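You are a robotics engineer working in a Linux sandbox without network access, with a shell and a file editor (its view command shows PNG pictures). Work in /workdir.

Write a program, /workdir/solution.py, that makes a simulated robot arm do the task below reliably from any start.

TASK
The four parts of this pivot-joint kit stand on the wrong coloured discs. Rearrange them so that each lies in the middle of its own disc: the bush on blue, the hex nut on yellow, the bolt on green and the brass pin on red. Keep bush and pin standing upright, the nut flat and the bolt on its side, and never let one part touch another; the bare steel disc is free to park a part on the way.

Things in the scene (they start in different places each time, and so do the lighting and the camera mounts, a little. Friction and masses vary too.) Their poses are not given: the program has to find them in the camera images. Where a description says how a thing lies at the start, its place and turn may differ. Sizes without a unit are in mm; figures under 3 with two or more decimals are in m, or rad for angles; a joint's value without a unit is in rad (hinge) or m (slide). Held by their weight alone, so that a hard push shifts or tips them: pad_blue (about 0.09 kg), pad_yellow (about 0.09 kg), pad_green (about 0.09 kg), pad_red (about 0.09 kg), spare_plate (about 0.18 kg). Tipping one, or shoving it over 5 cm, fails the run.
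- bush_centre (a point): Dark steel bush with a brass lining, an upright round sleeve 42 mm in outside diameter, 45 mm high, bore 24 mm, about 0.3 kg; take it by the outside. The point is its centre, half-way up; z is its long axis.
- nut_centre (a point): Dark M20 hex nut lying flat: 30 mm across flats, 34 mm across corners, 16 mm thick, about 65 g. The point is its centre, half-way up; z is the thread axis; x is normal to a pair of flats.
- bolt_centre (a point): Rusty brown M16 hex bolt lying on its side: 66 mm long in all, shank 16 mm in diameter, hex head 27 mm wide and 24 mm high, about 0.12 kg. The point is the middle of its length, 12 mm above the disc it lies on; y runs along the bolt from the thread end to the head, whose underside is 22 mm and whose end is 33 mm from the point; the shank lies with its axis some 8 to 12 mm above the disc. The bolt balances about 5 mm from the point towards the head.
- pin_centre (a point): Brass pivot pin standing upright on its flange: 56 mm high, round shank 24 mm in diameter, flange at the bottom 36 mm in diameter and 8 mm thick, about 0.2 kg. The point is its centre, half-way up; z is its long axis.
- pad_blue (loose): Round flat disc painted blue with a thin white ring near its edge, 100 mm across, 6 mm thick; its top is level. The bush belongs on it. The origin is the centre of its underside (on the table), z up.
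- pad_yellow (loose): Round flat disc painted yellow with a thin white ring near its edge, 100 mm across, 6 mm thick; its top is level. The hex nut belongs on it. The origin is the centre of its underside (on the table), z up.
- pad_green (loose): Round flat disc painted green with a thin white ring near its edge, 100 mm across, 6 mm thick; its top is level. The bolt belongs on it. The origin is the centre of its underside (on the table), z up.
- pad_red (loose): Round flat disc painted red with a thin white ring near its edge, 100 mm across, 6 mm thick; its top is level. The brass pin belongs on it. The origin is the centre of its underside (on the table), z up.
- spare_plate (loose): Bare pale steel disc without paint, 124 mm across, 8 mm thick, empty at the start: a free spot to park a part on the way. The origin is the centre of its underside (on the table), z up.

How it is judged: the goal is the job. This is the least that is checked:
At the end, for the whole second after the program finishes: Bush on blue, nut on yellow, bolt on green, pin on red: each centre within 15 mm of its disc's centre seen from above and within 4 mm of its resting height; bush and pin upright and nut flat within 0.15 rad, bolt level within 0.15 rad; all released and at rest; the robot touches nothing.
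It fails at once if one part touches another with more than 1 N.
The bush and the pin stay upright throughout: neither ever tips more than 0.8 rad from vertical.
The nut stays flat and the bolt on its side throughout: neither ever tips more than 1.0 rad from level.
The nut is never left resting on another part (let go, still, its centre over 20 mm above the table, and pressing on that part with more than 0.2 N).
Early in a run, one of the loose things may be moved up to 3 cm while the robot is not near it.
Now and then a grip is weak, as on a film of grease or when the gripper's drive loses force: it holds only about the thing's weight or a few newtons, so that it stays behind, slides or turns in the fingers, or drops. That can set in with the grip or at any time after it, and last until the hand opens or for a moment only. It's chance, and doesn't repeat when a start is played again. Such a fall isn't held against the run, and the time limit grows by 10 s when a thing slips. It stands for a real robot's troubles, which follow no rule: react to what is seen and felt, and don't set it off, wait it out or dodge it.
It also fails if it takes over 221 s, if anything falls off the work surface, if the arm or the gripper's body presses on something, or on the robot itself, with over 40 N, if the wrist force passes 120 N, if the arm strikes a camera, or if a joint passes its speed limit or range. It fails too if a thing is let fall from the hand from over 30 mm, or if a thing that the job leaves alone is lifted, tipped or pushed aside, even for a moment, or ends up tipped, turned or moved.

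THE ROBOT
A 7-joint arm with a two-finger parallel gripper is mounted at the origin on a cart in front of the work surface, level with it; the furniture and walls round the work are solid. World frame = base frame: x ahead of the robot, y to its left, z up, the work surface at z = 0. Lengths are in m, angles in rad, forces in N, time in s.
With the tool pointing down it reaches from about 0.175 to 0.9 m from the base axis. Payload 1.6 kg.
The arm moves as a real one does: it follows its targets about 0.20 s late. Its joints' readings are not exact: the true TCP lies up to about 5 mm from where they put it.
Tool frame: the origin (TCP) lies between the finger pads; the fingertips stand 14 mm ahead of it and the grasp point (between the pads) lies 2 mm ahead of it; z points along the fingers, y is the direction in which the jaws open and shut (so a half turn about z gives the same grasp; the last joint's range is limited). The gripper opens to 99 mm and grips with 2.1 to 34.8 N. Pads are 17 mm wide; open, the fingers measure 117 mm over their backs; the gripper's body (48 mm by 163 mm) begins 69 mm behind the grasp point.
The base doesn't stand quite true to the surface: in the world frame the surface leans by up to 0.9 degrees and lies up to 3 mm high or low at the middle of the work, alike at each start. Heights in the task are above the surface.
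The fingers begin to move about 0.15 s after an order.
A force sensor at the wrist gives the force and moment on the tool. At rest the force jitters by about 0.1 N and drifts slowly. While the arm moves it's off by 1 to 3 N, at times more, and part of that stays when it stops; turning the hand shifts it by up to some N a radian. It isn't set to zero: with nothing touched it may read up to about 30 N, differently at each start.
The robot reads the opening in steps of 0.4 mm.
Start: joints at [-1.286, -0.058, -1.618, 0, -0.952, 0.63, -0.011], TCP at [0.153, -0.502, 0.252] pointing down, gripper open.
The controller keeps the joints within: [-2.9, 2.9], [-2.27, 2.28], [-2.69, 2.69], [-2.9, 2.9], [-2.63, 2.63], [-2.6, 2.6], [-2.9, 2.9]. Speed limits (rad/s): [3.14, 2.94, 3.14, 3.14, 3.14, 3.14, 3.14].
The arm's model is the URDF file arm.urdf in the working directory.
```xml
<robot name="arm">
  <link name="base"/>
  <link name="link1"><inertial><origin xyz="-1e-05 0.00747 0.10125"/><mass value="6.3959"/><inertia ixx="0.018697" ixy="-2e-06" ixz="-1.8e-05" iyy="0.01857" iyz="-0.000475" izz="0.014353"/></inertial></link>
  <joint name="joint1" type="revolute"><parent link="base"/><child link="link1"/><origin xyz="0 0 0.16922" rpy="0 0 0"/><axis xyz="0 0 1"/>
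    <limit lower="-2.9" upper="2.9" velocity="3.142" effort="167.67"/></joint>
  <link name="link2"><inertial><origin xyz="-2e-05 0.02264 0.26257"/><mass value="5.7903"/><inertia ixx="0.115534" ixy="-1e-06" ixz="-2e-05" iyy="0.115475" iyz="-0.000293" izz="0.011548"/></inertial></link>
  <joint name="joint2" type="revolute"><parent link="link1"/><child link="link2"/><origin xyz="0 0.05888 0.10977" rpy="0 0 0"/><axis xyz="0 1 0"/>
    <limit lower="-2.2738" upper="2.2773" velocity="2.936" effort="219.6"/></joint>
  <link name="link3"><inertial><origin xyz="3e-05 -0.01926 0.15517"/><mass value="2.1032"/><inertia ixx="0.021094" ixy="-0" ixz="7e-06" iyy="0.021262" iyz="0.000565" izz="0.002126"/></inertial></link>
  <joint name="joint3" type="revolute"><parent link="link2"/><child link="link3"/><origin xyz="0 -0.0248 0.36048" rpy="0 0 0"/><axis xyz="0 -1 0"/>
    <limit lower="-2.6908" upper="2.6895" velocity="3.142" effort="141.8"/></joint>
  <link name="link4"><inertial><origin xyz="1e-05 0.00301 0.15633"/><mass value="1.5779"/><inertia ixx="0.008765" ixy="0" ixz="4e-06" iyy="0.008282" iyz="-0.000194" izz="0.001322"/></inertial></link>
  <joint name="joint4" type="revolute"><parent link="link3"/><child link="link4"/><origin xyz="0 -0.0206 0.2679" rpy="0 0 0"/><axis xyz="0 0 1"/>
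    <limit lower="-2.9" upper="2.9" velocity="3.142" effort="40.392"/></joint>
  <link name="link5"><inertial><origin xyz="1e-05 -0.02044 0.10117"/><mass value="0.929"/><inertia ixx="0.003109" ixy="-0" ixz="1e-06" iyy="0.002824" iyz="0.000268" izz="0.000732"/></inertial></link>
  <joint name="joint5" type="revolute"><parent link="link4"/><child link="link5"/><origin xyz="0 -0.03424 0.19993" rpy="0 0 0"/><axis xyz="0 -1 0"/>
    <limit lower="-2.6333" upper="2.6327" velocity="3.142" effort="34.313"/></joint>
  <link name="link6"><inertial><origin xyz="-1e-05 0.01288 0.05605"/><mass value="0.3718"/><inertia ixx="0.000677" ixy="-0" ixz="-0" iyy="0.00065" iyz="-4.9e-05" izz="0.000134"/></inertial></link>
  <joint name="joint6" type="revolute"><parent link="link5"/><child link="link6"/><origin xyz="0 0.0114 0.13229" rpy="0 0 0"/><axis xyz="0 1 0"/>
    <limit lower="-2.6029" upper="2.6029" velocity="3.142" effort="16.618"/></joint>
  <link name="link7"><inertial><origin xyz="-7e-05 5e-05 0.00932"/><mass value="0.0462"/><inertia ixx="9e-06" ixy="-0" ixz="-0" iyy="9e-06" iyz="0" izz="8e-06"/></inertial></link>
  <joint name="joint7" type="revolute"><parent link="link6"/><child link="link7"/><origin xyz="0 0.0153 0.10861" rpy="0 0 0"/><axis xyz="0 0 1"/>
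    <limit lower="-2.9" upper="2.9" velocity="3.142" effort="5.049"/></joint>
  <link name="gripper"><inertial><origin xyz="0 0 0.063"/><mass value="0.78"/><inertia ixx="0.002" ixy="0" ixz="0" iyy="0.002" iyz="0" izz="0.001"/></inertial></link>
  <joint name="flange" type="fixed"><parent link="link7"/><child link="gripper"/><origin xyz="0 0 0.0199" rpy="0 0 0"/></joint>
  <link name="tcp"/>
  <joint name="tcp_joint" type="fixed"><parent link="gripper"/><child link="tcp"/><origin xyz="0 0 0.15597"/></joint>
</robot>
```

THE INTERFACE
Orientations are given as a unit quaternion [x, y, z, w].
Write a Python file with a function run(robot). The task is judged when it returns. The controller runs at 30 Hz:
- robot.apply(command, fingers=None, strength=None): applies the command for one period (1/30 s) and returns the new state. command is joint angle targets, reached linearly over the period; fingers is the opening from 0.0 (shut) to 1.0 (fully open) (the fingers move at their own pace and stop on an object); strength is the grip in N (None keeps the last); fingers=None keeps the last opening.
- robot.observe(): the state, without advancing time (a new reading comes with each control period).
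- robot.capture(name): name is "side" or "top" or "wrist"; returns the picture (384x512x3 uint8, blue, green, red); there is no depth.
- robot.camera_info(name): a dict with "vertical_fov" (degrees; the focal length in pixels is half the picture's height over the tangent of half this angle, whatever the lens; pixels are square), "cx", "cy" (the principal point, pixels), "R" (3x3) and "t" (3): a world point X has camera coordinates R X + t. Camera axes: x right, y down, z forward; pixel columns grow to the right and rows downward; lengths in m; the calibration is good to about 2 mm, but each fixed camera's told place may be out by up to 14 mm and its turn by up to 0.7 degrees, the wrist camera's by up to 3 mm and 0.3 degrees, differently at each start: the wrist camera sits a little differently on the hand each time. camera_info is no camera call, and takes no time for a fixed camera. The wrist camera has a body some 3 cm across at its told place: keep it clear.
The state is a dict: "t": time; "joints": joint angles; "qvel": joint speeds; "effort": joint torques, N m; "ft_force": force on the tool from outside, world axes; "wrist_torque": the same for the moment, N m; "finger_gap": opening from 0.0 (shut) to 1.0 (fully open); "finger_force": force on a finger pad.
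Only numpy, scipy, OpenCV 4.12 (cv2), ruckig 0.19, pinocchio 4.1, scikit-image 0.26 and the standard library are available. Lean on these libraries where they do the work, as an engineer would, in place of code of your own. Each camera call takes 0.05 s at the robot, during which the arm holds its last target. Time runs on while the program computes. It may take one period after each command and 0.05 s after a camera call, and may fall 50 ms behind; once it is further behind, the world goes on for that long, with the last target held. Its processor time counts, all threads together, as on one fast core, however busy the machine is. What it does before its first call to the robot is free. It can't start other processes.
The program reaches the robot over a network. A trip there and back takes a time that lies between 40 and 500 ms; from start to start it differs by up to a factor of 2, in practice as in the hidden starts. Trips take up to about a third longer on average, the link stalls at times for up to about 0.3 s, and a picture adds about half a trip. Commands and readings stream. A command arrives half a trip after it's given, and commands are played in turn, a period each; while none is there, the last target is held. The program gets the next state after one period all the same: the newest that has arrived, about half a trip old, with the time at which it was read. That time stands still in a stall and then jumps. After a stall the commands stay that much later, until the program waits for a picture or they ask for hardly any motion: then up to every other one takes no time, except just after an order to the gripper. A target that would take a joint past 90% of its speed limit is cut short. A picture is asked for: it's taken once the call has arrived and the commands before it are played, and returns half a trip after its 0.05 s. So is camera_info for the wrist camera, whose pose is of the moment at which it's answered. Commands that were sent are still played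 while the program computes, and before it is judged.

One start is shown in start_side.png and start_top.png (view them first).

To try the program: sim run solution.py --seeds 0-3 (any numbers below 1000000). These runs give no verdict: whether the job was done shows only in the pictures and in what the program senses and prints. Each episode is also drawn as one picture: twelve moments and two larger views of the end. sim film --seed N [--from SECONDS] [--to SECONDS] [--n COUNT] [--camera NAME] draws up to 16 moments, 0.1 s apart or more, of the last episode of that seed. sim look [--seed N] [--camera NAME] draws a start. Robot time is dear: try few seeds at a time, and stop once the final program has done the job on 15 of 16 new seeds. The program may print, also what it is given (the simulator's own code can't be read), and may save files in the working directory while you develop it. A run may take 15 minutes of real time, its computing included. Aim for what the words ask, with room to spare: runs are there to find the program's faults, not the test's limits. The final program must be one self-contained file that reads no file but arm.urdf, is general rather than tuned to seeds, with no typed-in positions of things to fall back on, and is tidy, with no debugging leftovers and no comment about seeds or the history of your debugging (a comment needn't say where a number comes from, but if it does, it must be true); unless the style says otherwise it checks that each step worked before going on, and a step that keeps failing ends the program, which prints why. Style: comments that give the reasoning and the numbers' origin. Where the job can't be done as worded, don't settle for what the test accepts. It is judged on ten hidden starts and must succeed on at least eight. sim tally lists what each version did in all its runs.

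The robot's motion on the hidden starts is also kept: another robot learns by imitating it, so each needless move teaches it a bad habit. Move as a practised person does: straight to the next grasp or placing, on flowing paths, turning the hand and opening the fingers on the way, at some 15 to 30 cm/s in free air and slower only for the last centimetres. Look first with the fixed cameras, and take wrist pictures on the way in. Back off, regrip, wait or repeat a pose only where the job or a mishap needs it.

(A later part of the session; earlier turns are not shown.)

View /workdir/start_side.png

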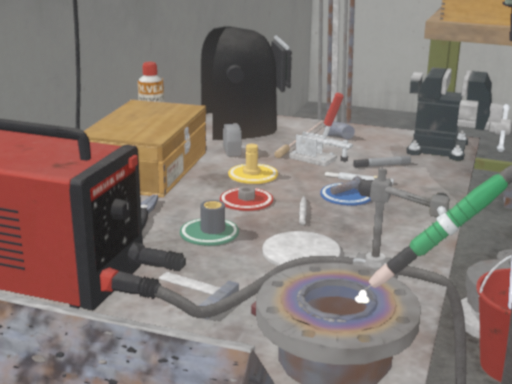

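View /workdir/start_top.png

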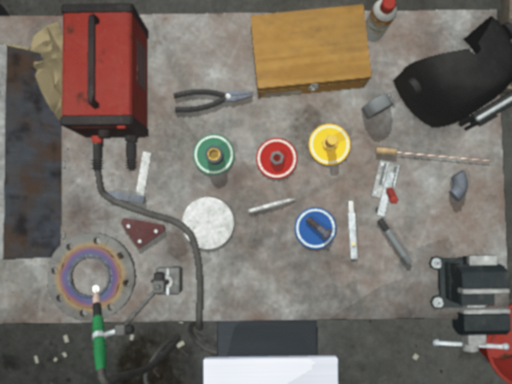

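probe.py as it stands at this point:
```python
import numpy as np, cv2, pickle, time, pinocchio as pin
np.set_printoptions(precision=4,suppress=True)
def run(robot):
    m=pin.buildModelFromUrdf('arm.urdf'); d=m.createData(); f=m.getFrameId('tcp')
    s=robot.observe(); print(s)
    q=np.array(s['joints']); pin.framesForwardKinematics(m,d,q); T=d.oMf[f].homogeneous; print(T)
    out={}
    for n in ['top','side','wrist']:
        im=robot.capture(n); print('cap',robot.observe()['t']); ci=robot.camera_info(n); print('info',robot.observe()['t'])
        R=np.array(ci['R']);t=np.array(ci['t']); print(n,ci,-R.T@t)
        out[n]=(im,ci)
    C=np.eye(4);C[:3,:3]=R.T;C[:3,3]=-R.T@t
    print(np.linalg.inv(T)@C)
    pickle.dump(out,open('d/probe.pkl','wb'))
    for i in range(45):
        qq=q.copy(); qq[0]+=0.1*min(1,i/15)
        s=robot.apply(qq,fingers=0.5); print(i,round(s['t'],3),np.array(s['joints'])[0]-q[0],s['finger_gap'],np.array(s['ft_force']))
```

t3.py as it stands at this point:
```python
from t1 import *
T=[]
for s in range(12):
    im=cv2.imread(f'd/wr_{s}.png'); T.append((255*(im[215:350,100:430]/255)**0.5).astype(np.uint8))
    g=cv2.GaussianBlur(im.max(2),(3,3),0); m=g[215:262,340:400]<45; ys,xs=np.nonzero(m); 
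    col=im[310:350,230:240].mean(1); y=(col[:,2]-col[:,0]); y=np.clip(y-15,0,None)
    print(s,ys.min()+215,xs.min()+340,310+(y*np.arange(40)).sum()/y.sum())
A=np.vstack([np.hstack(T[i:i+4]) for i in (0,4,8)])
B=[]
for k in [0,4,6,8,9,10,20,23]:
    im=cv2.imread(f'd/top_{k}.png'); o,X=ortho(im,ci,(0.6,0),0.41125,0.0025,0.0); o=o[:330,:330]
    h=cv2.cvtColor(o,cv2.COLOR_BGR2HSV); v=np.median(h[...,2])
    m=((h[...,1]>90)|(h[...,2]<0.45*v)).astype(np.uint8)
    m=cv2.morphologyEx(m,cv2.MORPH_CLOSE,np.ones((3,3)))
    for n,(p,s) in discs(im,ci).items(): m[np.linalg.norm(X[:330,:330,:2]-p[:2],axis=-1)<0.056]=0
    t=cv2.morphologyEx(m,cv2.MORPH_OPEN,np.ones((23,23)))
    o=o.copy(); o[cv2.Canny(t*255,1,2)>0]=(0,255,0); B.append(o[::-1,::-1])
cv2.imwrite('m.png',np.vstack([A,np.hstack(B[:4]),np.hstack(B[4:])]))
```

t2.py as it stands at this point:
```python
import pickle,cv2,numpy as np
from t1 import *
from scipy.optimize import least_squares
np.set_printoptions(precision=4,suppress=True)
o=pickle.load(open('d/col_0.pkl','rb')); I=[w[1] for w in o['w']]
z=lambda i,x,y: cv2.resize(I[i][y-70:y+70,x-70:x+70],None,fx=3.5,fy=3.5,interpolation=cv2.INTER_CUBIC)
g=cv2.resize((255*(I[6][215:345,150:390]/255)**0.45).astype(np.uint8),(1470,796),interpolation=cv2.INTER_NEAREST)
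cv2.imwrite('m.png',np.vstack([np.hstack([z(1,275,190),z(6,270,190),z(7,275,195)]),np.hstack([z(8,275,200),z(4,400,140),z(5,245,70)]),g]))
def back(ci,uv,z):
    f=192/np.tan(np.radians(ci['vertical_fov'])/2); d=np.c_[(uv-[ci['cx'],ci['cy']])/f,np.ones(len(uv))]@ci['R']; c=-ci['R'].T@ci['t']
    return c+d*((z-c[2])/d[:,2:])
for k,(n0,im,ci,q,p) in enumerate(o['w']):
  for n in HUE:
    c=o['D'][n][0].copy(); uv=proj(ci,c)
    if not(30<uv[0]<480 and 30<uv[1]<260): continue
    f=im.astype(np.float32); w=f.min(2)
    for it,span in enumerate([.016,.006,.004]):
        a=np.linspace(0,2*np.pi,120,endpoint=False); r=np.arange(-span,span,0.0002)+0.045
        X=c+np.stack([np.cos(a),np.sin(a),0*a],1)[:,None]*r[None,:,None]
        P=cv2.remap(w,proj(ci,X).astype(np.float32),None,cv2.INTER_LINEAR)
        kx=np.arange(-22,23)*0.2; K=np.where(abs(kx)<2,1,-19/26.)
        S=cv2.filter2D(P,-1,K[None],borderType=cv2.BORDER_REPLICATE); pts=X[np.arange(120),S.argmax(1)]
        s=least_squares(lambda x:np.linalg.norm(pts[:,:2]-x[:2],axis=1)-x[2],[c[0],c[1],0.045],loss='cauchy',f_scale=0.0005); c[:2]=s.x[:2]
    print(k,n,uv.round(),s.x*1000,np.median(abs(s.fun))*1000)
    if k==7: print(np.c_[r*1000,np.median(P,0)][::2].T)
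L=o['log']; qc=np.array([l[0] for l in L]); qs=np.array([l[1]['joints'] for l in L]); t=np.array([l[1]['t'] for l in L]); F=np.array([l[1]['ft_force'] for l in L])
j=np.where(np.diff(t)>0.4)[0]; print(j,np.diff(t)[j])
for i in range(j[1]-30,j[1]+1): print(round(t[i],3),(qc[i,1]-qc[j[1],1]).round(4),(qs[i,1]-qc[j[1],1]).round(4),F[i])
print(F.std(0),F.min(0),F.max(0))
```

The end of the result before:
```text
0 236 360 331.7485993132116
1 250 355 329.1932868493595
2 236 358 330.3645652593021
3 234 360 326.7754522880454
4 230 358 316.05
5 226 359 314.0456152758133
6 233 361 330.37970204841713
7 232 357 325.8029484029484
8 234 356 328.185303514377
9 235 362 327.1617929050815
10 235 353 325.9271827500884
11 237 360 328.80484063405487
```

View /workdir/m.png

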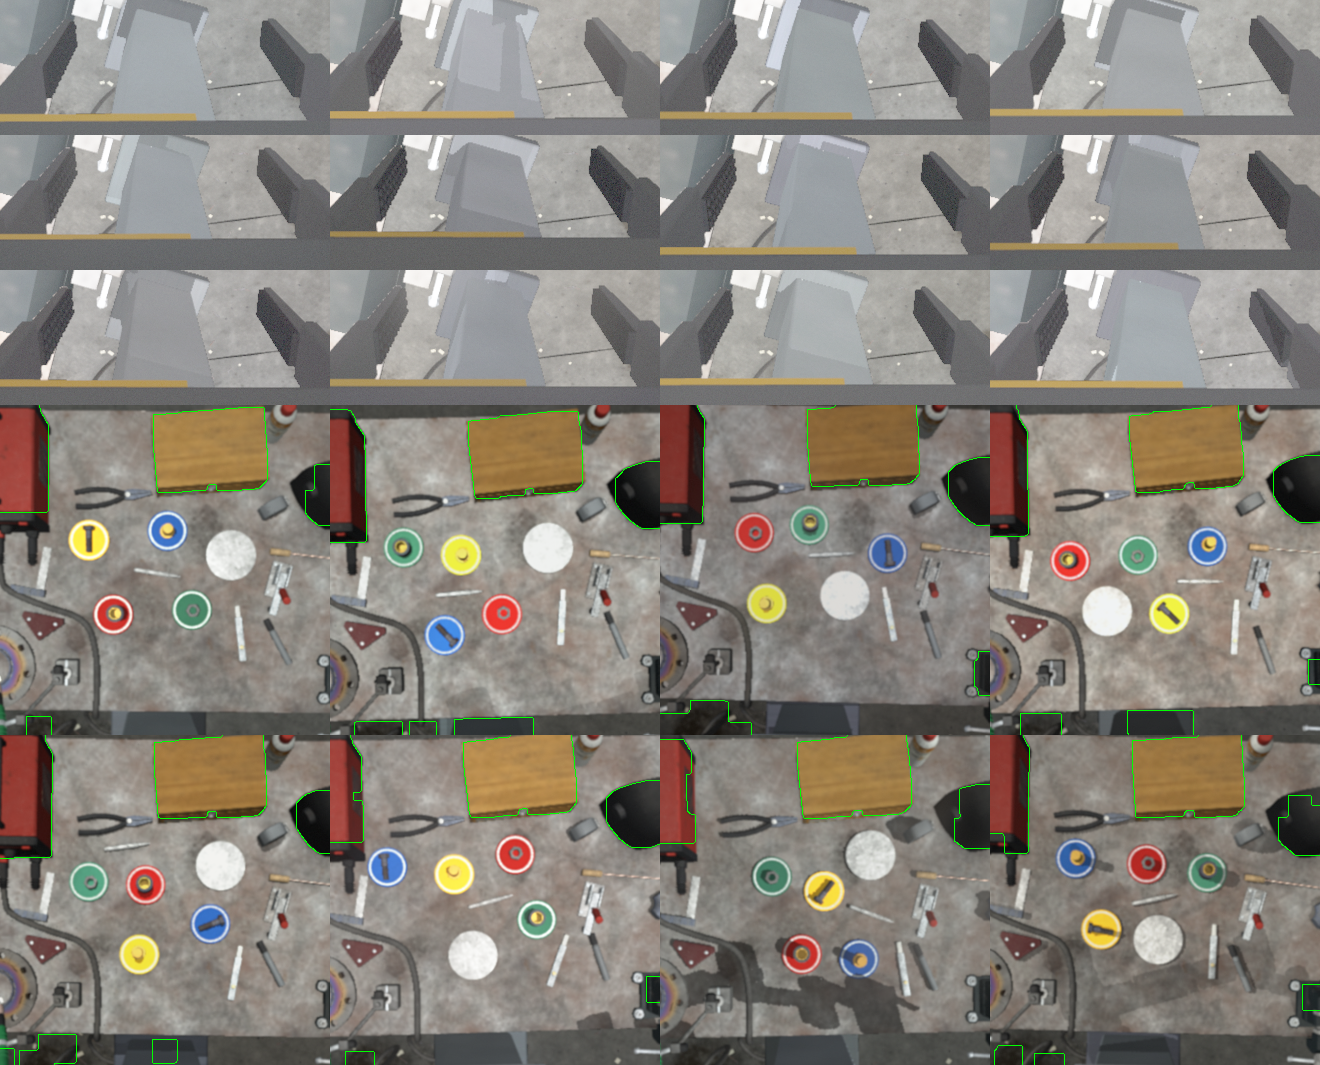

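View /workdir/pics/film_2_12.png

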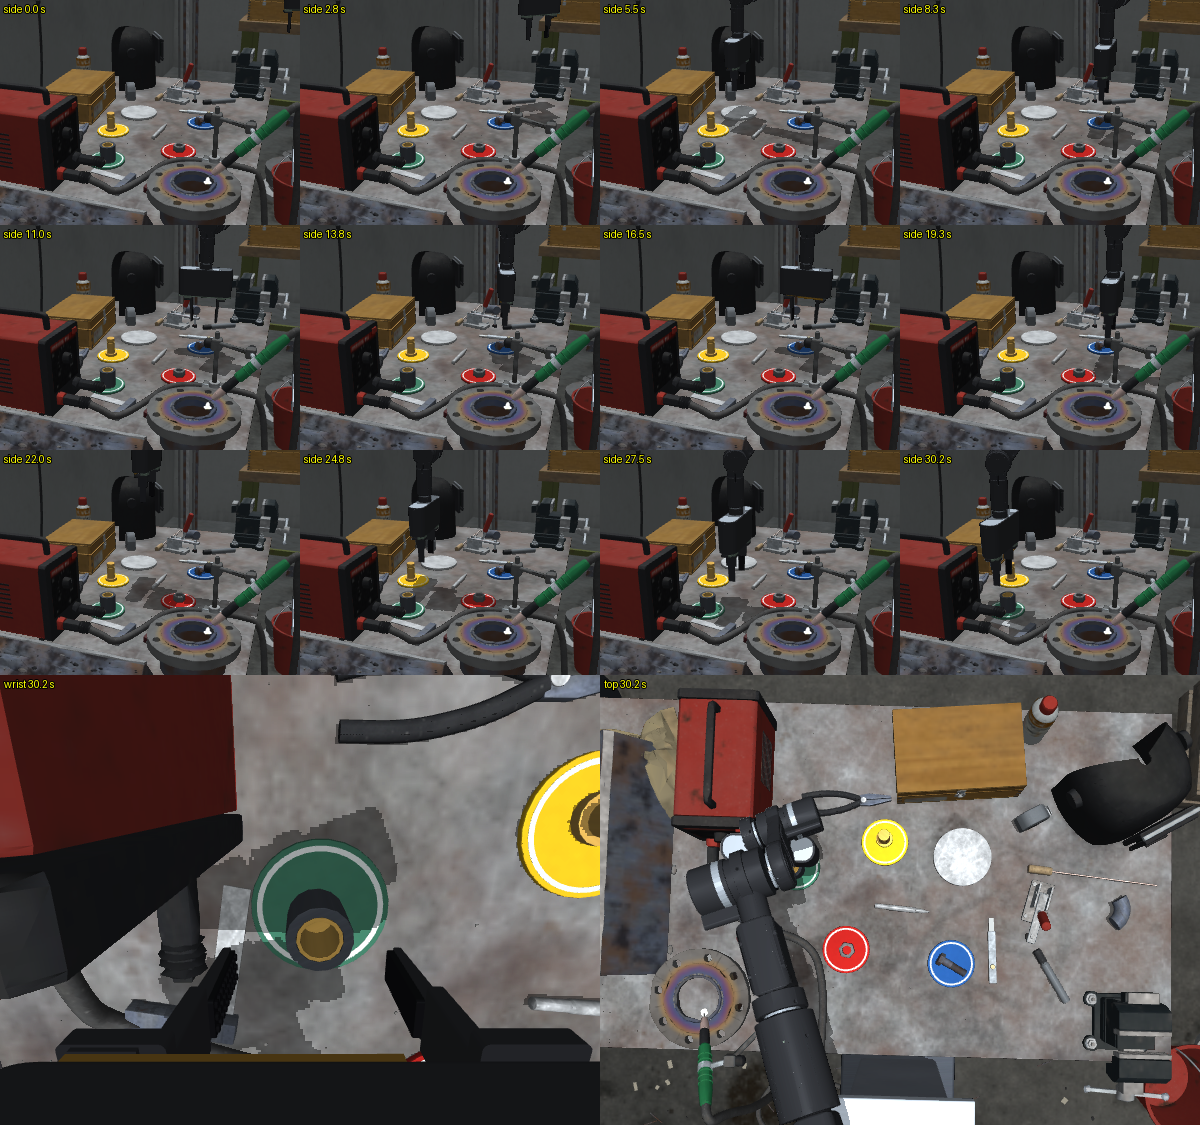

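```bash
cd /workdir; cat > p1.py <<'E'
"""Move the four parts of a pivot-joint kit onto their own coloured discs.

The top camera gives the layout and so the order of the moves.  Its told pose can
be 3 cm out at the table, and things may be shifted after it has looked, so each
grasp and each placing is aimed from one wrist picture taken on the way in.
The hand always points down; a hand pose is (x, y, z, yaw) of the TCP, yaw being
the heading of tool x.  Units: m, rad, N, s.
"""
import itertools
from collections import deque
from dataclasses import dataclass
from functools import cached_property

import cv2
import numpy as np
import pinocchio
import ruckig
from scipy.optimize import least_squares, linear_sum_assignment

cv2.setNumThreads(1)  # all threads' time is charged, so more of them gain nothing

UP = np.array([0.0, 0.0, 1.0])


class Failure(Exception):
    """The job cannot go on; the message says why."""


def heading(angle):
    """Level unit vector(s) at this angle from world x."""
    return np.stack([np.cos(angle), np.sin(angle), np.zeros_like(angle)], -1)


def turn(axis, angle):
    return pinocchio.exp3(np.asarray(axis, float) * angle)


def span(half, step):
    """Values a step apart from -half to half, zero among them."""
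    n = int(round(half / step))
    return np.arange(-n, n + 1) * step


def lattice(xs, ys, zs=(0.0,)):
    return np.stack(np.meshgrid(xs, ys, zs, indexing="ij"), -1).reshape(-1, 3)


# ------------------------------------------------------------------ the things

class Shape:
    """The edges of a stack of coaxial prisms, as sample points with tangents.

    prisms: (sides, corner radius, from, to); rings: (radius, height) of circles on
    an upward face.  The stack is built along z, turned by `lie`, raised by `lift`.
    """

    def __init__(self, prisms=(), rings=(), lie=np.eye(3), lift=0.0):
        rows, self.solids = [], []  # row: point, tangent, both faces' normals, sharp?
        for sides, radius, low, high in prisms:
            angles = (np.arange(sides) + 0.5) * 2 * np.pi / sides
            corners, faces = radius * heading(angles), heading(angles - np.pi / sides)
            for i, face in enumerate(faces):
                for u, (z, cap) in itertools.product((0.15, 0.38, 0.62, 0.85) if sides == 6 else (0.5,),
                                                     ((low, -UP), (high, UP))):
                    point = u * corners[i] + (1 - u) * corners[i - 1] + z * UP
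                    rows.append((point, np.cross(UP, face), face, cap, True))
                for z in np.arange(low + 0.002, high, 0.004):
                    rows.append((corners[i - 1] + z * UP, UP, face, faces[i - 1], sides == 6))
            normals = np.vstack([faces, -UP, UP]) @ lie.T
            levels = np.r_[np.full(sides, radius * np.cos(np.pi / sides)), -low, high]
            self.solids.append((normals, levels + lift * normals[:, 2]))
        for radius, z in rings:
            for out in heading(np.arange(0, 2 * np.pi, 0.005 / radius)):
                rows.append((radius * out + z * UP, np.cross(UP, out), UP, UP, True))
        *vectors, self.sharp = map(np.array, zip(*rows))
        self.points, self.tangents, self.left, self.right = (v @ lie.T for v in vectors)
        self.points[:, 2] += lift

    def outline(self, eye):
        """Points and tangents of the edges seen from `eye`, all in the shape's frame."""
        rays = eye - self.points
        left, right = (rays * self.left).sum(1) > 0, (rays * self.right).sum(1) > 0
        keep = np.flatnonzero((left != right) | (left & self.sharp))
        for normals, levels in self.solids if len(self.solids) > 1 else ():
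            # Drop points whose ray to the eye runs through a prism, shrunk by 0.2 mm
            # so that it does not hide its own edges.
            rate = rays[keep] @ normals.T + 1e-12
            hit = (levels - 0.0002 - self.points[keep] @ normals.T) / rate
            keep = keep[np.where(rate < 0, hit, 0).max(1) >= np.where(rate > 0, hit, 1).min(1)]
        return self.points[keep], self.tangents[keep]


@dataclass(eq=False)
class Part:
    name: str
    home: str            # the disc it belongs on
    shape: Shape
    height: float
    radius: float        # of its footprint
    width: float         # between the pads
    weight: float
    tip_height: float    # of the fingertips over its underside when it is gripped
    grip_step: float = 0.0   # angle between equally good grasps; 0 for a round part
    period: float = 0.0      # angle after which it looks the same again
    balance: float = 0.0     # from its middle to its centre of mass, along its yaw
    at: np.ndarray = None    # middle of its underside
    yaw: float = 0.0

    def grasp_point(self):
        return self.at + self.balance * heading(self.yaw) + (self.tip_height + FINGERTIP) * UP


@dataclass(eq=False)
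class Disc:
    name: str
    from_top: np.ndarray     # centre of its upper face according to the top camera
    at: np.ndarray           # best estimate of the same
    measured: bool = False   # by the wrist camera


def kit():
    """The parts, with the sizes and weights of the task's description.

    Bush and pin are held by their top 25 mm or so, above the centre of mass, so they
    hang upright even in a weak grip.  Nut and bolt are held as low as is safe: the
    pads must reach below the bolt's axis.  The bolt rests on head and thread end, its
    axis sloping from 12 to 8 mm; its yaw points to the head, the nut's to a corner.
    """
    bolt_lie, nut_lie = turn((0, 1, 0), np.pi / 2 - 0.06), turn(UP, np.pi / 2)
    bush = Shape([(24, 0.021, 0, 0.045)], [(0.012, 0.045)])
    nut = Shape([(6, 0.0172, 0, 0.016)], [(0.010, 0.016)], nut_lie)
    bolt = Shape([(12, 0.008, -0.033, 0.022), (6, 0.0137, 0.022, 0.033)], (), bolt_lie, 0.0105)
    pin = Shape([(24, 0.018, 0, 0.008), (24, 0.012, 0.008, 0.056)])
    return [Part("bush", "blue", bush, 0.045, 0.021, 0.042, 2.9, 0.021),
            Part("nut", "yellow", nut, 0.016, 0.017, 0.030, 0.64, 0.0045, np.pi / 3, np.pi / 3),
            Part("bolt", "green", bolt, 0.024, 0.035, 0.016, 1.2, 0.004, np.pi, 2 * np.pi, 0.005),
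            Part("pin", "red", pin, 0.056, 0.018, 0.024, 2.0, 0.030)]


HUES = {"blue": 108, "yellow": 27, "green": 75, "red": 0}  # OpenCV's scale, 0..180
PAD_TOP, SPARE_TOP, SPARE_RADIUS = 0.006, 0.008, 0.062
RING_RADIUS = 0.04385  # middle of the white ring, measured in wrist pictures from two heights
PAD_SHAPE = Shape(rings=[(RING_RADIUS - 0.002, 0), (RING_RADIUS + 0.002, 0), (0.050, 0)])
SPARE_SHAPE = Shape(rings=[(SPARE_RADIUS, 0)])
FINGERTIP, FULL_OPENING = 0.014, 0.099


# ---------------------------------------------------------------------- seeing

class Picture:
    """An image with the pinhole model of the camera that took it."""

    def __init__(self, image, info):
        self.image = image
        self.R, self.t = np.asarray(info["R"]), np.asarray(info["t"])
        self.eye = -self.R.T @ self.t
        self.focal = float(image.shape[0] / 2 / np.tan(np.radians(info["vertical_fov"]) / 2))
        self.centre = np.float32([info["cx"], info["cy"]])

    def project(self, points):
        return self._pixels(np.float32(points @ self.R.T + self.t))

    def _pixels(self, local):
        return local[..., :2] * (self.focal / local[..., 2:]) + self.centre

    def shows(self, point, border):
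        pixel = self.project(point)
        return bool(np.all(pixel > border) and np.all(pixel < np.array(self.image.shape[1::-1]) - border))

    def plan_view(self, centre, half, step):
        """The image laid flat on the level plane through `centre`, and its pixels' places."""
        axis = span(half, step)
        places = (centre + lattice(axis, axis)).reshape(len(axis), len(axis), 3)
        return cv2.remap(self.image, self.project(places), None, cv2.INTER_LINEAR), places

    @cached_property
    def edges(self):
        """Sharp and blurred field of edge directions, as (cos, sin) of twice the angle.

        Logarithms and a local normalisation make an edge count the same in light and
        shade; brightness is played down against colour, as shadows change little else.
        """
        log = cv2.LUT(self.image, np.log(np.arange(256, dtype=np.float32) + 20))
        log = cv2.GaussianBlur(cv2.transform(log, np.eye(3) - 0.18), (0, 0), 0.6)
        gx, gy = (cv2.Scharr(log, -1, i, 1 - i, scale=1 / 32) for i in (1, 0))
        xx, yy, xy = (cv2.transform(v, np.ones((1, 3))) for v in (gx * gx, gy * gy, gx * gy))
        scale = cv2.dilate(xx + yy, np.ones((3, 3))) + 0.03 ** 2  # fainter is noise or texture
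        sharp = cv2.merge([(xx - yy) / scale, 2 * xy / scale])
        return sharp, cv2.GaussianBlur(sharp, (0, 0), 1.0)

    def match(self, shape, origin, offsets, rotations, rough=False):
        """Try the shape at every offset and rotation: (best score, place, rotation's index).

        The score is 1 if an edge runs along the whole outline and about 0 on clutter.
        """
        shifts, best = np.float32(offsets @ self.R.T)[:, None], (-np.inf, origin, 0)
        for i, rotation in enumerate(rotations):
            points, tangents = shape.outline((self.eye - origin) @ rotation)
            points = points @ rotation.T + origin
            along = self.project(points + 0.001 * tangents @ rotation.T) - self.project(points)
            wanted = -heading(2 * np.arctan2(along[:, 1], along[:, 0]))[:, :2]
            pixels = self._pixels(np.float32(points @ self.R.T + self.t) + shifts)
            found = cv2.remap(self.edges[rough], pixels, None, cv2.INTER_LINEAR)
            scores = found.reshape(len(offsets), -1) @ wanted.ravel() / len(points)
            if scores.max() > best[0]:
                best = float(scores.max()), origin + offsets[scores.argmax()], i
        return best

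    def locate(self, shape, guess, reach, yaws=(0.0,)):
        """Find a shape standing within `reach` of `guess`, at its height: (score, place, yaw)."""
        wide, fine = span(reach, 0.002), span(0.002, 0.0004)
        _, place, i = self.match(shape, guess, lattice(wide, wide), [turn(UP, a) for a in yaws], True)
        yaws = yaws[i] + span(0.1, 0.02) if len(yaws) > 1 else yaws
        score, place, i = self.match(shape, place, lattice(fine, fine), [turn(UP, a) for a in yaws])
        return score, place, yaws[i]


def find_part(picture, part, guess, reach, swing=np.pi):
    """Like Picture.locate, trying turns of up to `swing` from the part's last known yaw."""
    return picture.locate(part.shape, guess, reach, part.yaw + span(min(swing, part.period / 2), 0.13))


def spot_disc(picture, name, centre, reach):
    """Find a disc by its colour, which must fill a band inside its edge and stop outside."""
    step = 0.0025
    height, inner, outer = ((SPARE_TOP, (0.0, 0.060), (0.064, 0.074)) if name == "spare" else
                            (PAD_TOP, (0.026, 0.041), (0.054, 0.064)))
    view, places = picture.plan_view(np.r_[centre[:2], height], reach + outer[1], step)
    x, y = np.meshgrid(span(outer[1], step), span(outer[1], step))
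    if name == "spare":
        likeness = view.min(2) / np.float32(255)
    else:
        hue, saturation, value = cv2.split(np.float32(cv2.cvtColor(view, cv2.COLOR_BGR2HSV)))
        likeness = np.float32((abs((hue - HUES[name] + 90) % 180 - 90) < 12) & (saturation > 70) & (value > 50))

    def mean_over(band, sector=True):
        mask = np.float32((np.hypot(x, y) >= band[0]) & (np.hypot(x, y) < band[1]) & sector)
        return cv2.filter2D(likeness, -1, mask / mask.sum())

    # Taking the worst quarter of the surroundings rules out the ends of larger things.
    around = np.max([mean_over(outer, s) for s in (x > abs(y), -x > abs(y), y > abs(x), -y > abs(x))], 0)
    scores = (mean_over(inner) - around) * (np.linalg.norm(places[..., :2] - centre[:2], axis=2) <= reach)
    return float(scores.max()), places.reshape(-1, 3)[scores.argmax()]


def measure_disc(picture, name, guess, reach):
    """Centre of a disc's upper face from a wrist picture, or None if it is not seen.

    A circle is fitted to the white ring (or the steel rim).  Its apparent size gives
    the range, and so the height as the arm itself will find it, whatever the errors
    of the joint readings and the lean of the table.
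    """
    across = span(0.0044, 0.0002)
    if name == "spare":
        shape, radius, pattern = SPARE_SHAPE, SPARE_RADIUS, -np.sign(across) * (abs(across) < 0.0013)
    else:
        shape, radius, pattern = PAD_SHAPE, RING_RADIUS, 1.0 * (abs(across) < 0.0021)
    _, centre, _ = picture.locate(shape, guess, reach)
    spokes, radii = heading(np.linspace(0, 2 * np.pi, 120, endpoint=False)), radius + span(0.009, 0.0002)
    pixels = picture.project(centre + spokes[:, None] * radii[:, None])
    whiteness = np.log(cv2.remap(picture.image, pixels, None, cv2.INTER_LINEAR).min(2) + 60.0)
    response = cv2.filter2D(whiteness, -1, (pattern - pattern.mean())[None], borderType=cv2.BORDER_REPLICATE)
    points = spokes[:, :2] * radii[response.argmax(1), None]
    circle = np.array([0, 0, radius])
    for scatter in (0.001, 0.0002):  # robust, as fingers and parts hide some of the circle
        fit = least_squares(lambda c: np.linalg.norm(points - c[:2], axis=1) - c[2], circle,
                            loss="cauchy", f_scale=scatter, x_scale=0.001, gtol=None, xtol=1e-4)
        circle = fit.x
    centre = picture.eye + (centre + np.r_[circle[:2], 0] - picture.eye) * radius / circle[2]
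    # Table and joint errors together stay under 15 mm in height.
    return centre if np.mean(abs(fit.fun) < 0.0004) > 0.33 and abs(centre[2] - PAD_TOP) < 0.015 else None


def chroma(image):
    image = np.float32(image) + 10
    return image / image.sum(2, keepdims=True)


def sketch(name, paint, yaw):
    """How a part on painted ground looks to the top camera, at 2 mm a pixel."""
    steel, brass = (100, 100, 100), (90, 190, 230)
    canvas = np.full((78, 78, 3), paint, np.uint8)  # drawn at 1 mm a pixel
    circles = {"bush": [(21, steel), (13, brass)], "nut": [(16, steel), (9, paint)], "pin": [(18, brass)]}
    for radius, colour in circles.get(name, ()):
        cv2.circle(canvas, (39, 39), radius, colour, -1)
    if name == "bolt":
        half = np.array([(-33, 8), (22, 8), (22, 13), (33, 13)])
        corners = np.vstack([half, half[::-1] * (1, -1)]) @ turn(UP, yaw)[:2, :2].T
        cv2.fillPoly(canvas, [np.int32(np.round(corners[:, ::-1] + 39))], steel)
    return cv2.GaussianBlur(cv2.resize(canvas, (39, 39), interpolation=cv2.INTER_AREA), (0, 0), 1.0)


def identify(picture, parts, discs):
    """Set the parts' rough poses from the top picture; returns the disc each stands on."""
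    costs, poses = np.full((len(parts), len(HUES)), np.inf), {}
    for j, name in enumerate(HUES):
        view, places = picture.plan_view(discs[name].at, 0.068, 0.002)
        radius = np.linalg.norm(places - discs[name].at, axis=2)
        paint = np.median(view[(radius > 0.028) & (radius < 0.038)], 0).tolist()
        view[radius > 0.039] = paint  # paint over the white ring and the table
        view = chroma(view)
        for i, part in enumerate(parts):
            for yaw in span(np.pi, 0.15) if part.name == "bolt" else (0.0,):
                misfit = cv2.matchTemplate(view, chroma(sketch(part.name, paint, yaw)), cv2.TM_SQDIFF)
                if misfit.min() < costs[i, j]:
                    costs[i, j], poses[i, j] = misfit.min(), (places[19:-19, 19:-19].reshape(-1, 3)[misfit.argmin()], yaw)
    standing = {}
    for i, j in zip(*linear_sum_assignment(np.log(costs))):
        part = parts[i]
        guess, part.yaw = poses[i, j]
        _, part.at, part.yaw = find_part(picture, part, guess, 0.008, 0.13)
        standing[part] = list(HUES)[j]
    return standing


class Clutter:
    """Where the bulky things on the bench stand, such as the welder and the tool box.

    One picture gives no heights, so whatever is dark or coloured and over 55 mm wide is
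    taken to be tall.  Tall things lean away from the middle of the top picture, so
    the edge they show to the work is that of their foot.
    """
    STEP = 0.0025

    def __init__(self, picture, discs):
        middle = np.mean([disc.at for disc in discs], 0)
        view, places = picture.plan_view(middle, 0.45, self.STEP)
        _, saturation, value = cv2.split(cv2.cvtColor(view, cv2.COLOR_BGR2HSV))
        self.corner = places[0, 0, :2]
        bench = np.ones(value.shape, np.uint8)
        for disc in discs:
            cv2.circle(bench, self._cells(disc.at)[::-1].tolist(), round(0.056 / self.STEP), 0, -1)
        sure, likely = (bench * cv2.morphologyEx(np.uint8((saturation > 90) | (value < dark * np.median(value))),
                                                 cv2.MORPH_CLOSE, np.ones((3, 3))) for dark in (0.45, 0.68))
        bulky = cv2.morphologyEx(sure, cv2.MORPH_OPEN, np.ones((23, 23)))
        for _ in range(16):  # add up to 4 cm of adjoining dark grey, which alone might be shadow
            bulky = cv2.dilate(bulky, np.ones((3, 3))) & likely
        bulky = cv2.morphologyEx(bulky, cv2.MORPH_OPEN, np.ones((15, 15)))  # but not low plugs and cables
        self.distance = cv2.distanceTransform(1 - bulky, cv2.DIST_L2, 5) * self.STEP

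    def _cells(self, points):
        return np.round((points[..., :2] - self.corner) / self.STEP).astype(int)

    def room(self, points):
        """Level distance from each point to the nearest bulky thing."""
        cells = np.clip(self._cells(points), 0, len(self.distance) - 1)
        return self.distance[cells[..., 0], cells[..., 1]]
E
cat > t4.py <<'E'
from p1 import *
import pickle,time
np.set_printoptions(precision=4,suppress=True)
def draw(im,pic,shape,at,R,k=1,o=(0,0)):
    p,_=shape.outline((pic.eye-at)@R)
    for u in pic.project(p@R.T+at): cv2.circle(im,tuple(np.int32((u+0.5-o)*k).tolist()),1,(255,0,255),-1)
def crop(pic,shape,at,R,h=60,k=2.5,txt=''):
    c=np.int32(pic.project(at+0.01*UP)); im=cv2.resize(cv2.getRectSubPix(pic.image,(2*h+1,2*h+1),(float(c[0]),float(c[1])))[:-1,:-1],None,fx=k,fy=k,interpolation=cv2.INTER_CUBIC)
    draw(im,pic,shape,at,R,k,c-h); cv2.putText(im,txt,(2,14),0,0.45,(255,255,255),1); return im
if __name__=='__main__':
  ci=pickle.load(open('d/probe.pkl','rb'))['top'][1]; T=[];B=[]
  for k in range(32):
    pic=Picture(cv2.imread(f'd/top_{k}.png'),ci); parts=kit(); t=time.process_time(); discs={}; sc=[]
    for n in [*HUES,'spare']:
        s,p=spot_disc(pic,n,np.array([.55,0,0]),0.36); s2,p,_=pic.locate(SPARE_SHAPE if n=='spare' else PAD_SHAPE,p,0.004); discs[n]=Disc(n,p,p); sc+=[s]
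    t1=time.process_time(); st=identify(pic,parts,discs); t2=time.process_time(); C=Clutter(pic,discs.values()); t3=time.process_time()
    print(k,[{v:p.name for p,v in st.items()}[n] for n in HUES],np.round(sc,2),np.round([t1-t,t2-t1,t3-t2],2),min(C.room(d.at) for d in discs.values()).round(3))
    T+=[crop(pic,p.shape,p.at,turn(UP,p.yaw),20,3) for p in parts]
  cv2.imwrite('m.png',np.vstack([np.hstack(T[i:i+12]) for i in range(0,120,12)]))
  o=pickle.load(open('d/col_0.pkl','rb')); on=dict(blue=2,yellow=3,green=0,red=1); T=[]
  for n0,im,ci,q,p in o['w']:
    pic=Picture(im,ci)
    for n in [*HUES,'spare']:
        g=o['D'][n][0]
        if not pic.shows(g,20): continue
        t=time.process_time(); c=measure_disc(pic,n,g,0.05); t1=time.process_time(); print(n0,n,c,round(t1-t,3),end=' ')
        if c is not None and n in on:
            P=parts[on[n]]; s,at,y=find_part(pic,P,c,0.036); print(round(time.process_time()-t1,3),P.name,round(s,2),at-c,round(y,2),[round(find_part(pic,Q,c,0.036)[0],2) for Q in parts],end='')
            T.append(crop(pic,P.shape,at,turn(UP,y)))
        print()
  T+=[T[0]*0]*5
  cv2.imwrite('m2.png',np.vstack([np.hstack(T[i:i+5]) for i in range(0,len(T)-5,5)]))
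E
OMP_NUM_THREADS=1 python t4.py
```

View /workdir/m.png

View /workdir/m2.png

```text
0 ['pin', 'bolt', 'nut', 'bush'] [0.93 0.89 0.81 0.92 0.38] [0.31 0.26 0.02] 0.092
1 ['pin', 'bolt', 'bush', 'nut'] [0.91 0.9  0.84 0.92 0.31] [0.34 0.32 0.01] 0.118
2 ['pin', 'bolt', 'bush', 'nut'] [0.84 0.88 0.74 0.92 0.38] [0.38 0.36 0.02] 0.138
3 ['bolt', 'pin', 'bush', 'nut'] [0.85 0.91 0.79 0.92 0.43] [0.39 0.37 0.01] 0.092
4 ['bolt', 'pin', 'bush', 'nut'] [0.94 0.99 0.86 0.99 0.36] [0.4  0.36 0.02] 0.098
5 ['pin', 'bolt', 'nut', 'bush'] [0.94 0.93 0.83 0.93 0.3 ] [0.43 0.37 0.02] 0.085
6 ['bolt', 'pin', 'bush', 'nut'] [0.85 0.99 0.8  0.97 0.33] [0.45 0.35 0.02] 0.093
7 ['bolt', 'pin', 'bush', 'nut'] [0.91 1.   0.86 1.   0.36] [0.43 0.32 0.01] 0.112
8 ['pin', 'bolt', 'nut', 'bush'] [0.9  0.92 0.82 0.97 0.42] [0.28 0.28 0.01] 0.121
9 ['bolt', 'pin', 'nut', 'bush'] [0.85 0.94 0.81 0.96 0.39] [0.31 0.29 0.01] 0.115
10 ['bolt', 'pin', 'bush', 'nut'] [0.83 0.91 0.73 0.88 0.37] [0.29 0.28 0.01] 0.065
11 ['bolt', 'pin', 'bush', 'nut'] [0.88 0.97 0.79 0.95 0.38] [0.29 0.27 0.01] 0.098
12 ['bolt', 'pin', 'bush', 'nut'] [0.84 0.94 0.77 0.94 0.38] [0.37 0.34 0.02] 0.079
13 ['bolt', 'pin', 'nut', 'bush'] [0.88 0.97 0.86 0.95 0.39] [0.41 0.36 0.02] 0.116
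14 ['bolt', 'pin', 'nut', 'bush'] [0.89 0.94 0.83 0.95 0.43] [0.39 0.33 0.01] 0.084
15 ['pin', 'bolt', 'nut', 'bush'] [0.98 0.94 0.88 1.   0.33] [0.39 0.35 0.01] 0.13
16 ['pin', 'bolt', 'nut', 'bush'] [0.93 0.91 0.81 0.94 0.38] [0.44 0.33 0.02] 0.12
17 ['pin', 'bolt', 'bush', 'nut'] [0.92 0.93 0.8  0.98 0.29] [0.43 0.33 0.01] 0.165
18 ['pin', 'bolt', 'bush', 'nut'] [0.85 0.86 0.78 0.88 0.32] [0.4  0.35 0.01] 0.138
19 ['bolt', 'pin', 'nut', 'bush'] [0.84 0.94 0.76 0.85 0.37] [0.41 0.34 0.01] 0.112
20 ['pin', 'bolt', 'nut', 'bush'] [0.88 0.94 0.81 0.96 0.33] [0.39 0.35 0.01] 0.098
21 ['bolt', 'pin', 'nut', 'bush'] [0.86 0.97 0.8  0.92 0.36] [0.4  0.35 0.01] 0.085
22 ['bolt', 'pin', 'bush', 'nut'] [0.84 0.94 0.77 0.95 0.42] [0.39 0.35 0.02] 0.1
23 ['pin', 'bolt', 'bush', 'nut'] [0.92 0.95 0.77 0.94 0.36] [0.39 0.36 0.01] 0.118
24 ['bolt', 'pin', 'nut', 'bush'] [0.94 1.   0.85 0.96 0.31] [0.39 0.34 0.01] 0.108
25 ['bolt', 'pin', 'nut', 'bush'] [0.84 0.96 0.81 0.89 0.37] [0.41 0.37 0.02] 0.12
26 ['bolt', 'pin', 'bush', 'nut'] [0.86 0.99 0.8  0.9  0.31] [0.41 0.37 0.01] 0.103
27 ['pin', 'bolt', 'nut', 'bush'] [0.89 0.9  0.77 0.91 0.38] [0.37 0.36 0.01] 0.072
28 ['bolt', 'pin', 'nut', 'bush'] [0.87 0.97 0.88 0.96 0.38] [0.37 0.36 0.01] 0.088
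29 ['bolt', 'pin', 'nut', 'bush'] [0.84 0.94 0.77 0.94 0.32] [0.3  0.26 0.01] 0.11
30 ['pin', 'bolt', 'bush', 'nut'] [0.92 0.91 0.77 0.92 0.37] [0.26 0.24 0.01] 0.105
31 ['pin', 'bolt', 'nut', 'bush'] [0.91 0.9  0.83 0.95 0.35] [0.23 0.22 0.01] 0.098
spare yellow [0.6926 0.0506 0.006 ] 0.033 0.006 pin 0.61 [0.0064 0.0008 0.    ] 0.0 [0.18, 0.23, 0.21, 0.61]
spare spare [ 0.6649 -0.1165  0.0071] 0.011 
blue blue [ 0.4372 -0.0996  0.0046] 0.027 0.184 bolt 0.48 [-0.004  -0.0012  0.    ] 1.07 [0.24, 0.19, 0.48, 0.17]
blue blue [ 0.4369 -0.1001  0.0043] 0.026 0.173 bolt 0.46 [-0.004  -0.0004  0.    ] 1.05 [0.32, 0.16, 0.46, 0.16]
blue blue [ 0.4368 -0.0989  0.0042] 0.027 0.172 bolt 0.48 [-0.0044 -0.0012  0.    ] 1.05 [0.22, 0.2, 0.48, 0.2]
blue blue [ 0.4364 -0.1003  0.0036] 0.027 0.172 bolt 0.54 [-0.0044 -0.0012  0.    ] 1.05 [0.23, 0.22, 0.54, 0.19]
blue red [0.4615 0.1242 0.0053] 0.02 0.026 nut 0.61 [-0.0012 -0.0028  0.    ] 0.36 [0.14, 0.61, 0.15, 0.19]
blue blue [ 0.4345 -0.0986  0.0014] 0.026 0.166 bolt 0.24 [ 0.0112 -0.0076  0.    ] 0.68 [0.28, 0.28, 0.24, 0.25]
blue yellow [0.6918 0.0493 0.0049] 0.019 0.005 pin 0.59 [0.0064 0.0008 0.    ] 0.0 [0.27, 0.33, 0.2, 0.59]
blue green [0.6343 0.2369 0.0059] 0.019 0.004 bush 0.64 [-0.006   0.0024  0.    ] 0.0 [0.64, 0.35, 0.19, 0.31]
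blue red [0.46   0.1264 0.0035] 0.018 0.027 nut 0.33 [-0.0012 -0.0028  0.    ] 0.35 [0.29, 0.33, 0.18, 0.27]
blue spare [ 0.664  -0.1175  0.007 ] 0.009 
yellow yellow [0.6902 0.0498 0.0042] 0.026 0.005 pin 0.72 [0.0064 0.0008 0.    ] 0.0 [0.19, 0.27, 0.22, 0.72]
yellow green [0.6329 0.2373 0.0056] 0.02 0.004 bush 0.6 [-0.0056  0.0024  0.    ] 0.0 [0.6, 0.21, 0.17, 0.2]
yellow spare [ 0.6626 -0.1171  0.0057] 0.012 
red red [0.4595 0.1244 0.0052] 0.026 0.028 nut 0.65 [-0.0012 -0.0028  0.    ] 0.38 [0.21, 0.65, 0.12, 0.22]
green green [0.6314 0.236  0.0052] 0.027 0.004 bush 0.64 [-0.0056  0.0028  0.    ] 0.0 [0.64, 0.3, 0.21, 0.25]
green red None 0.022
```

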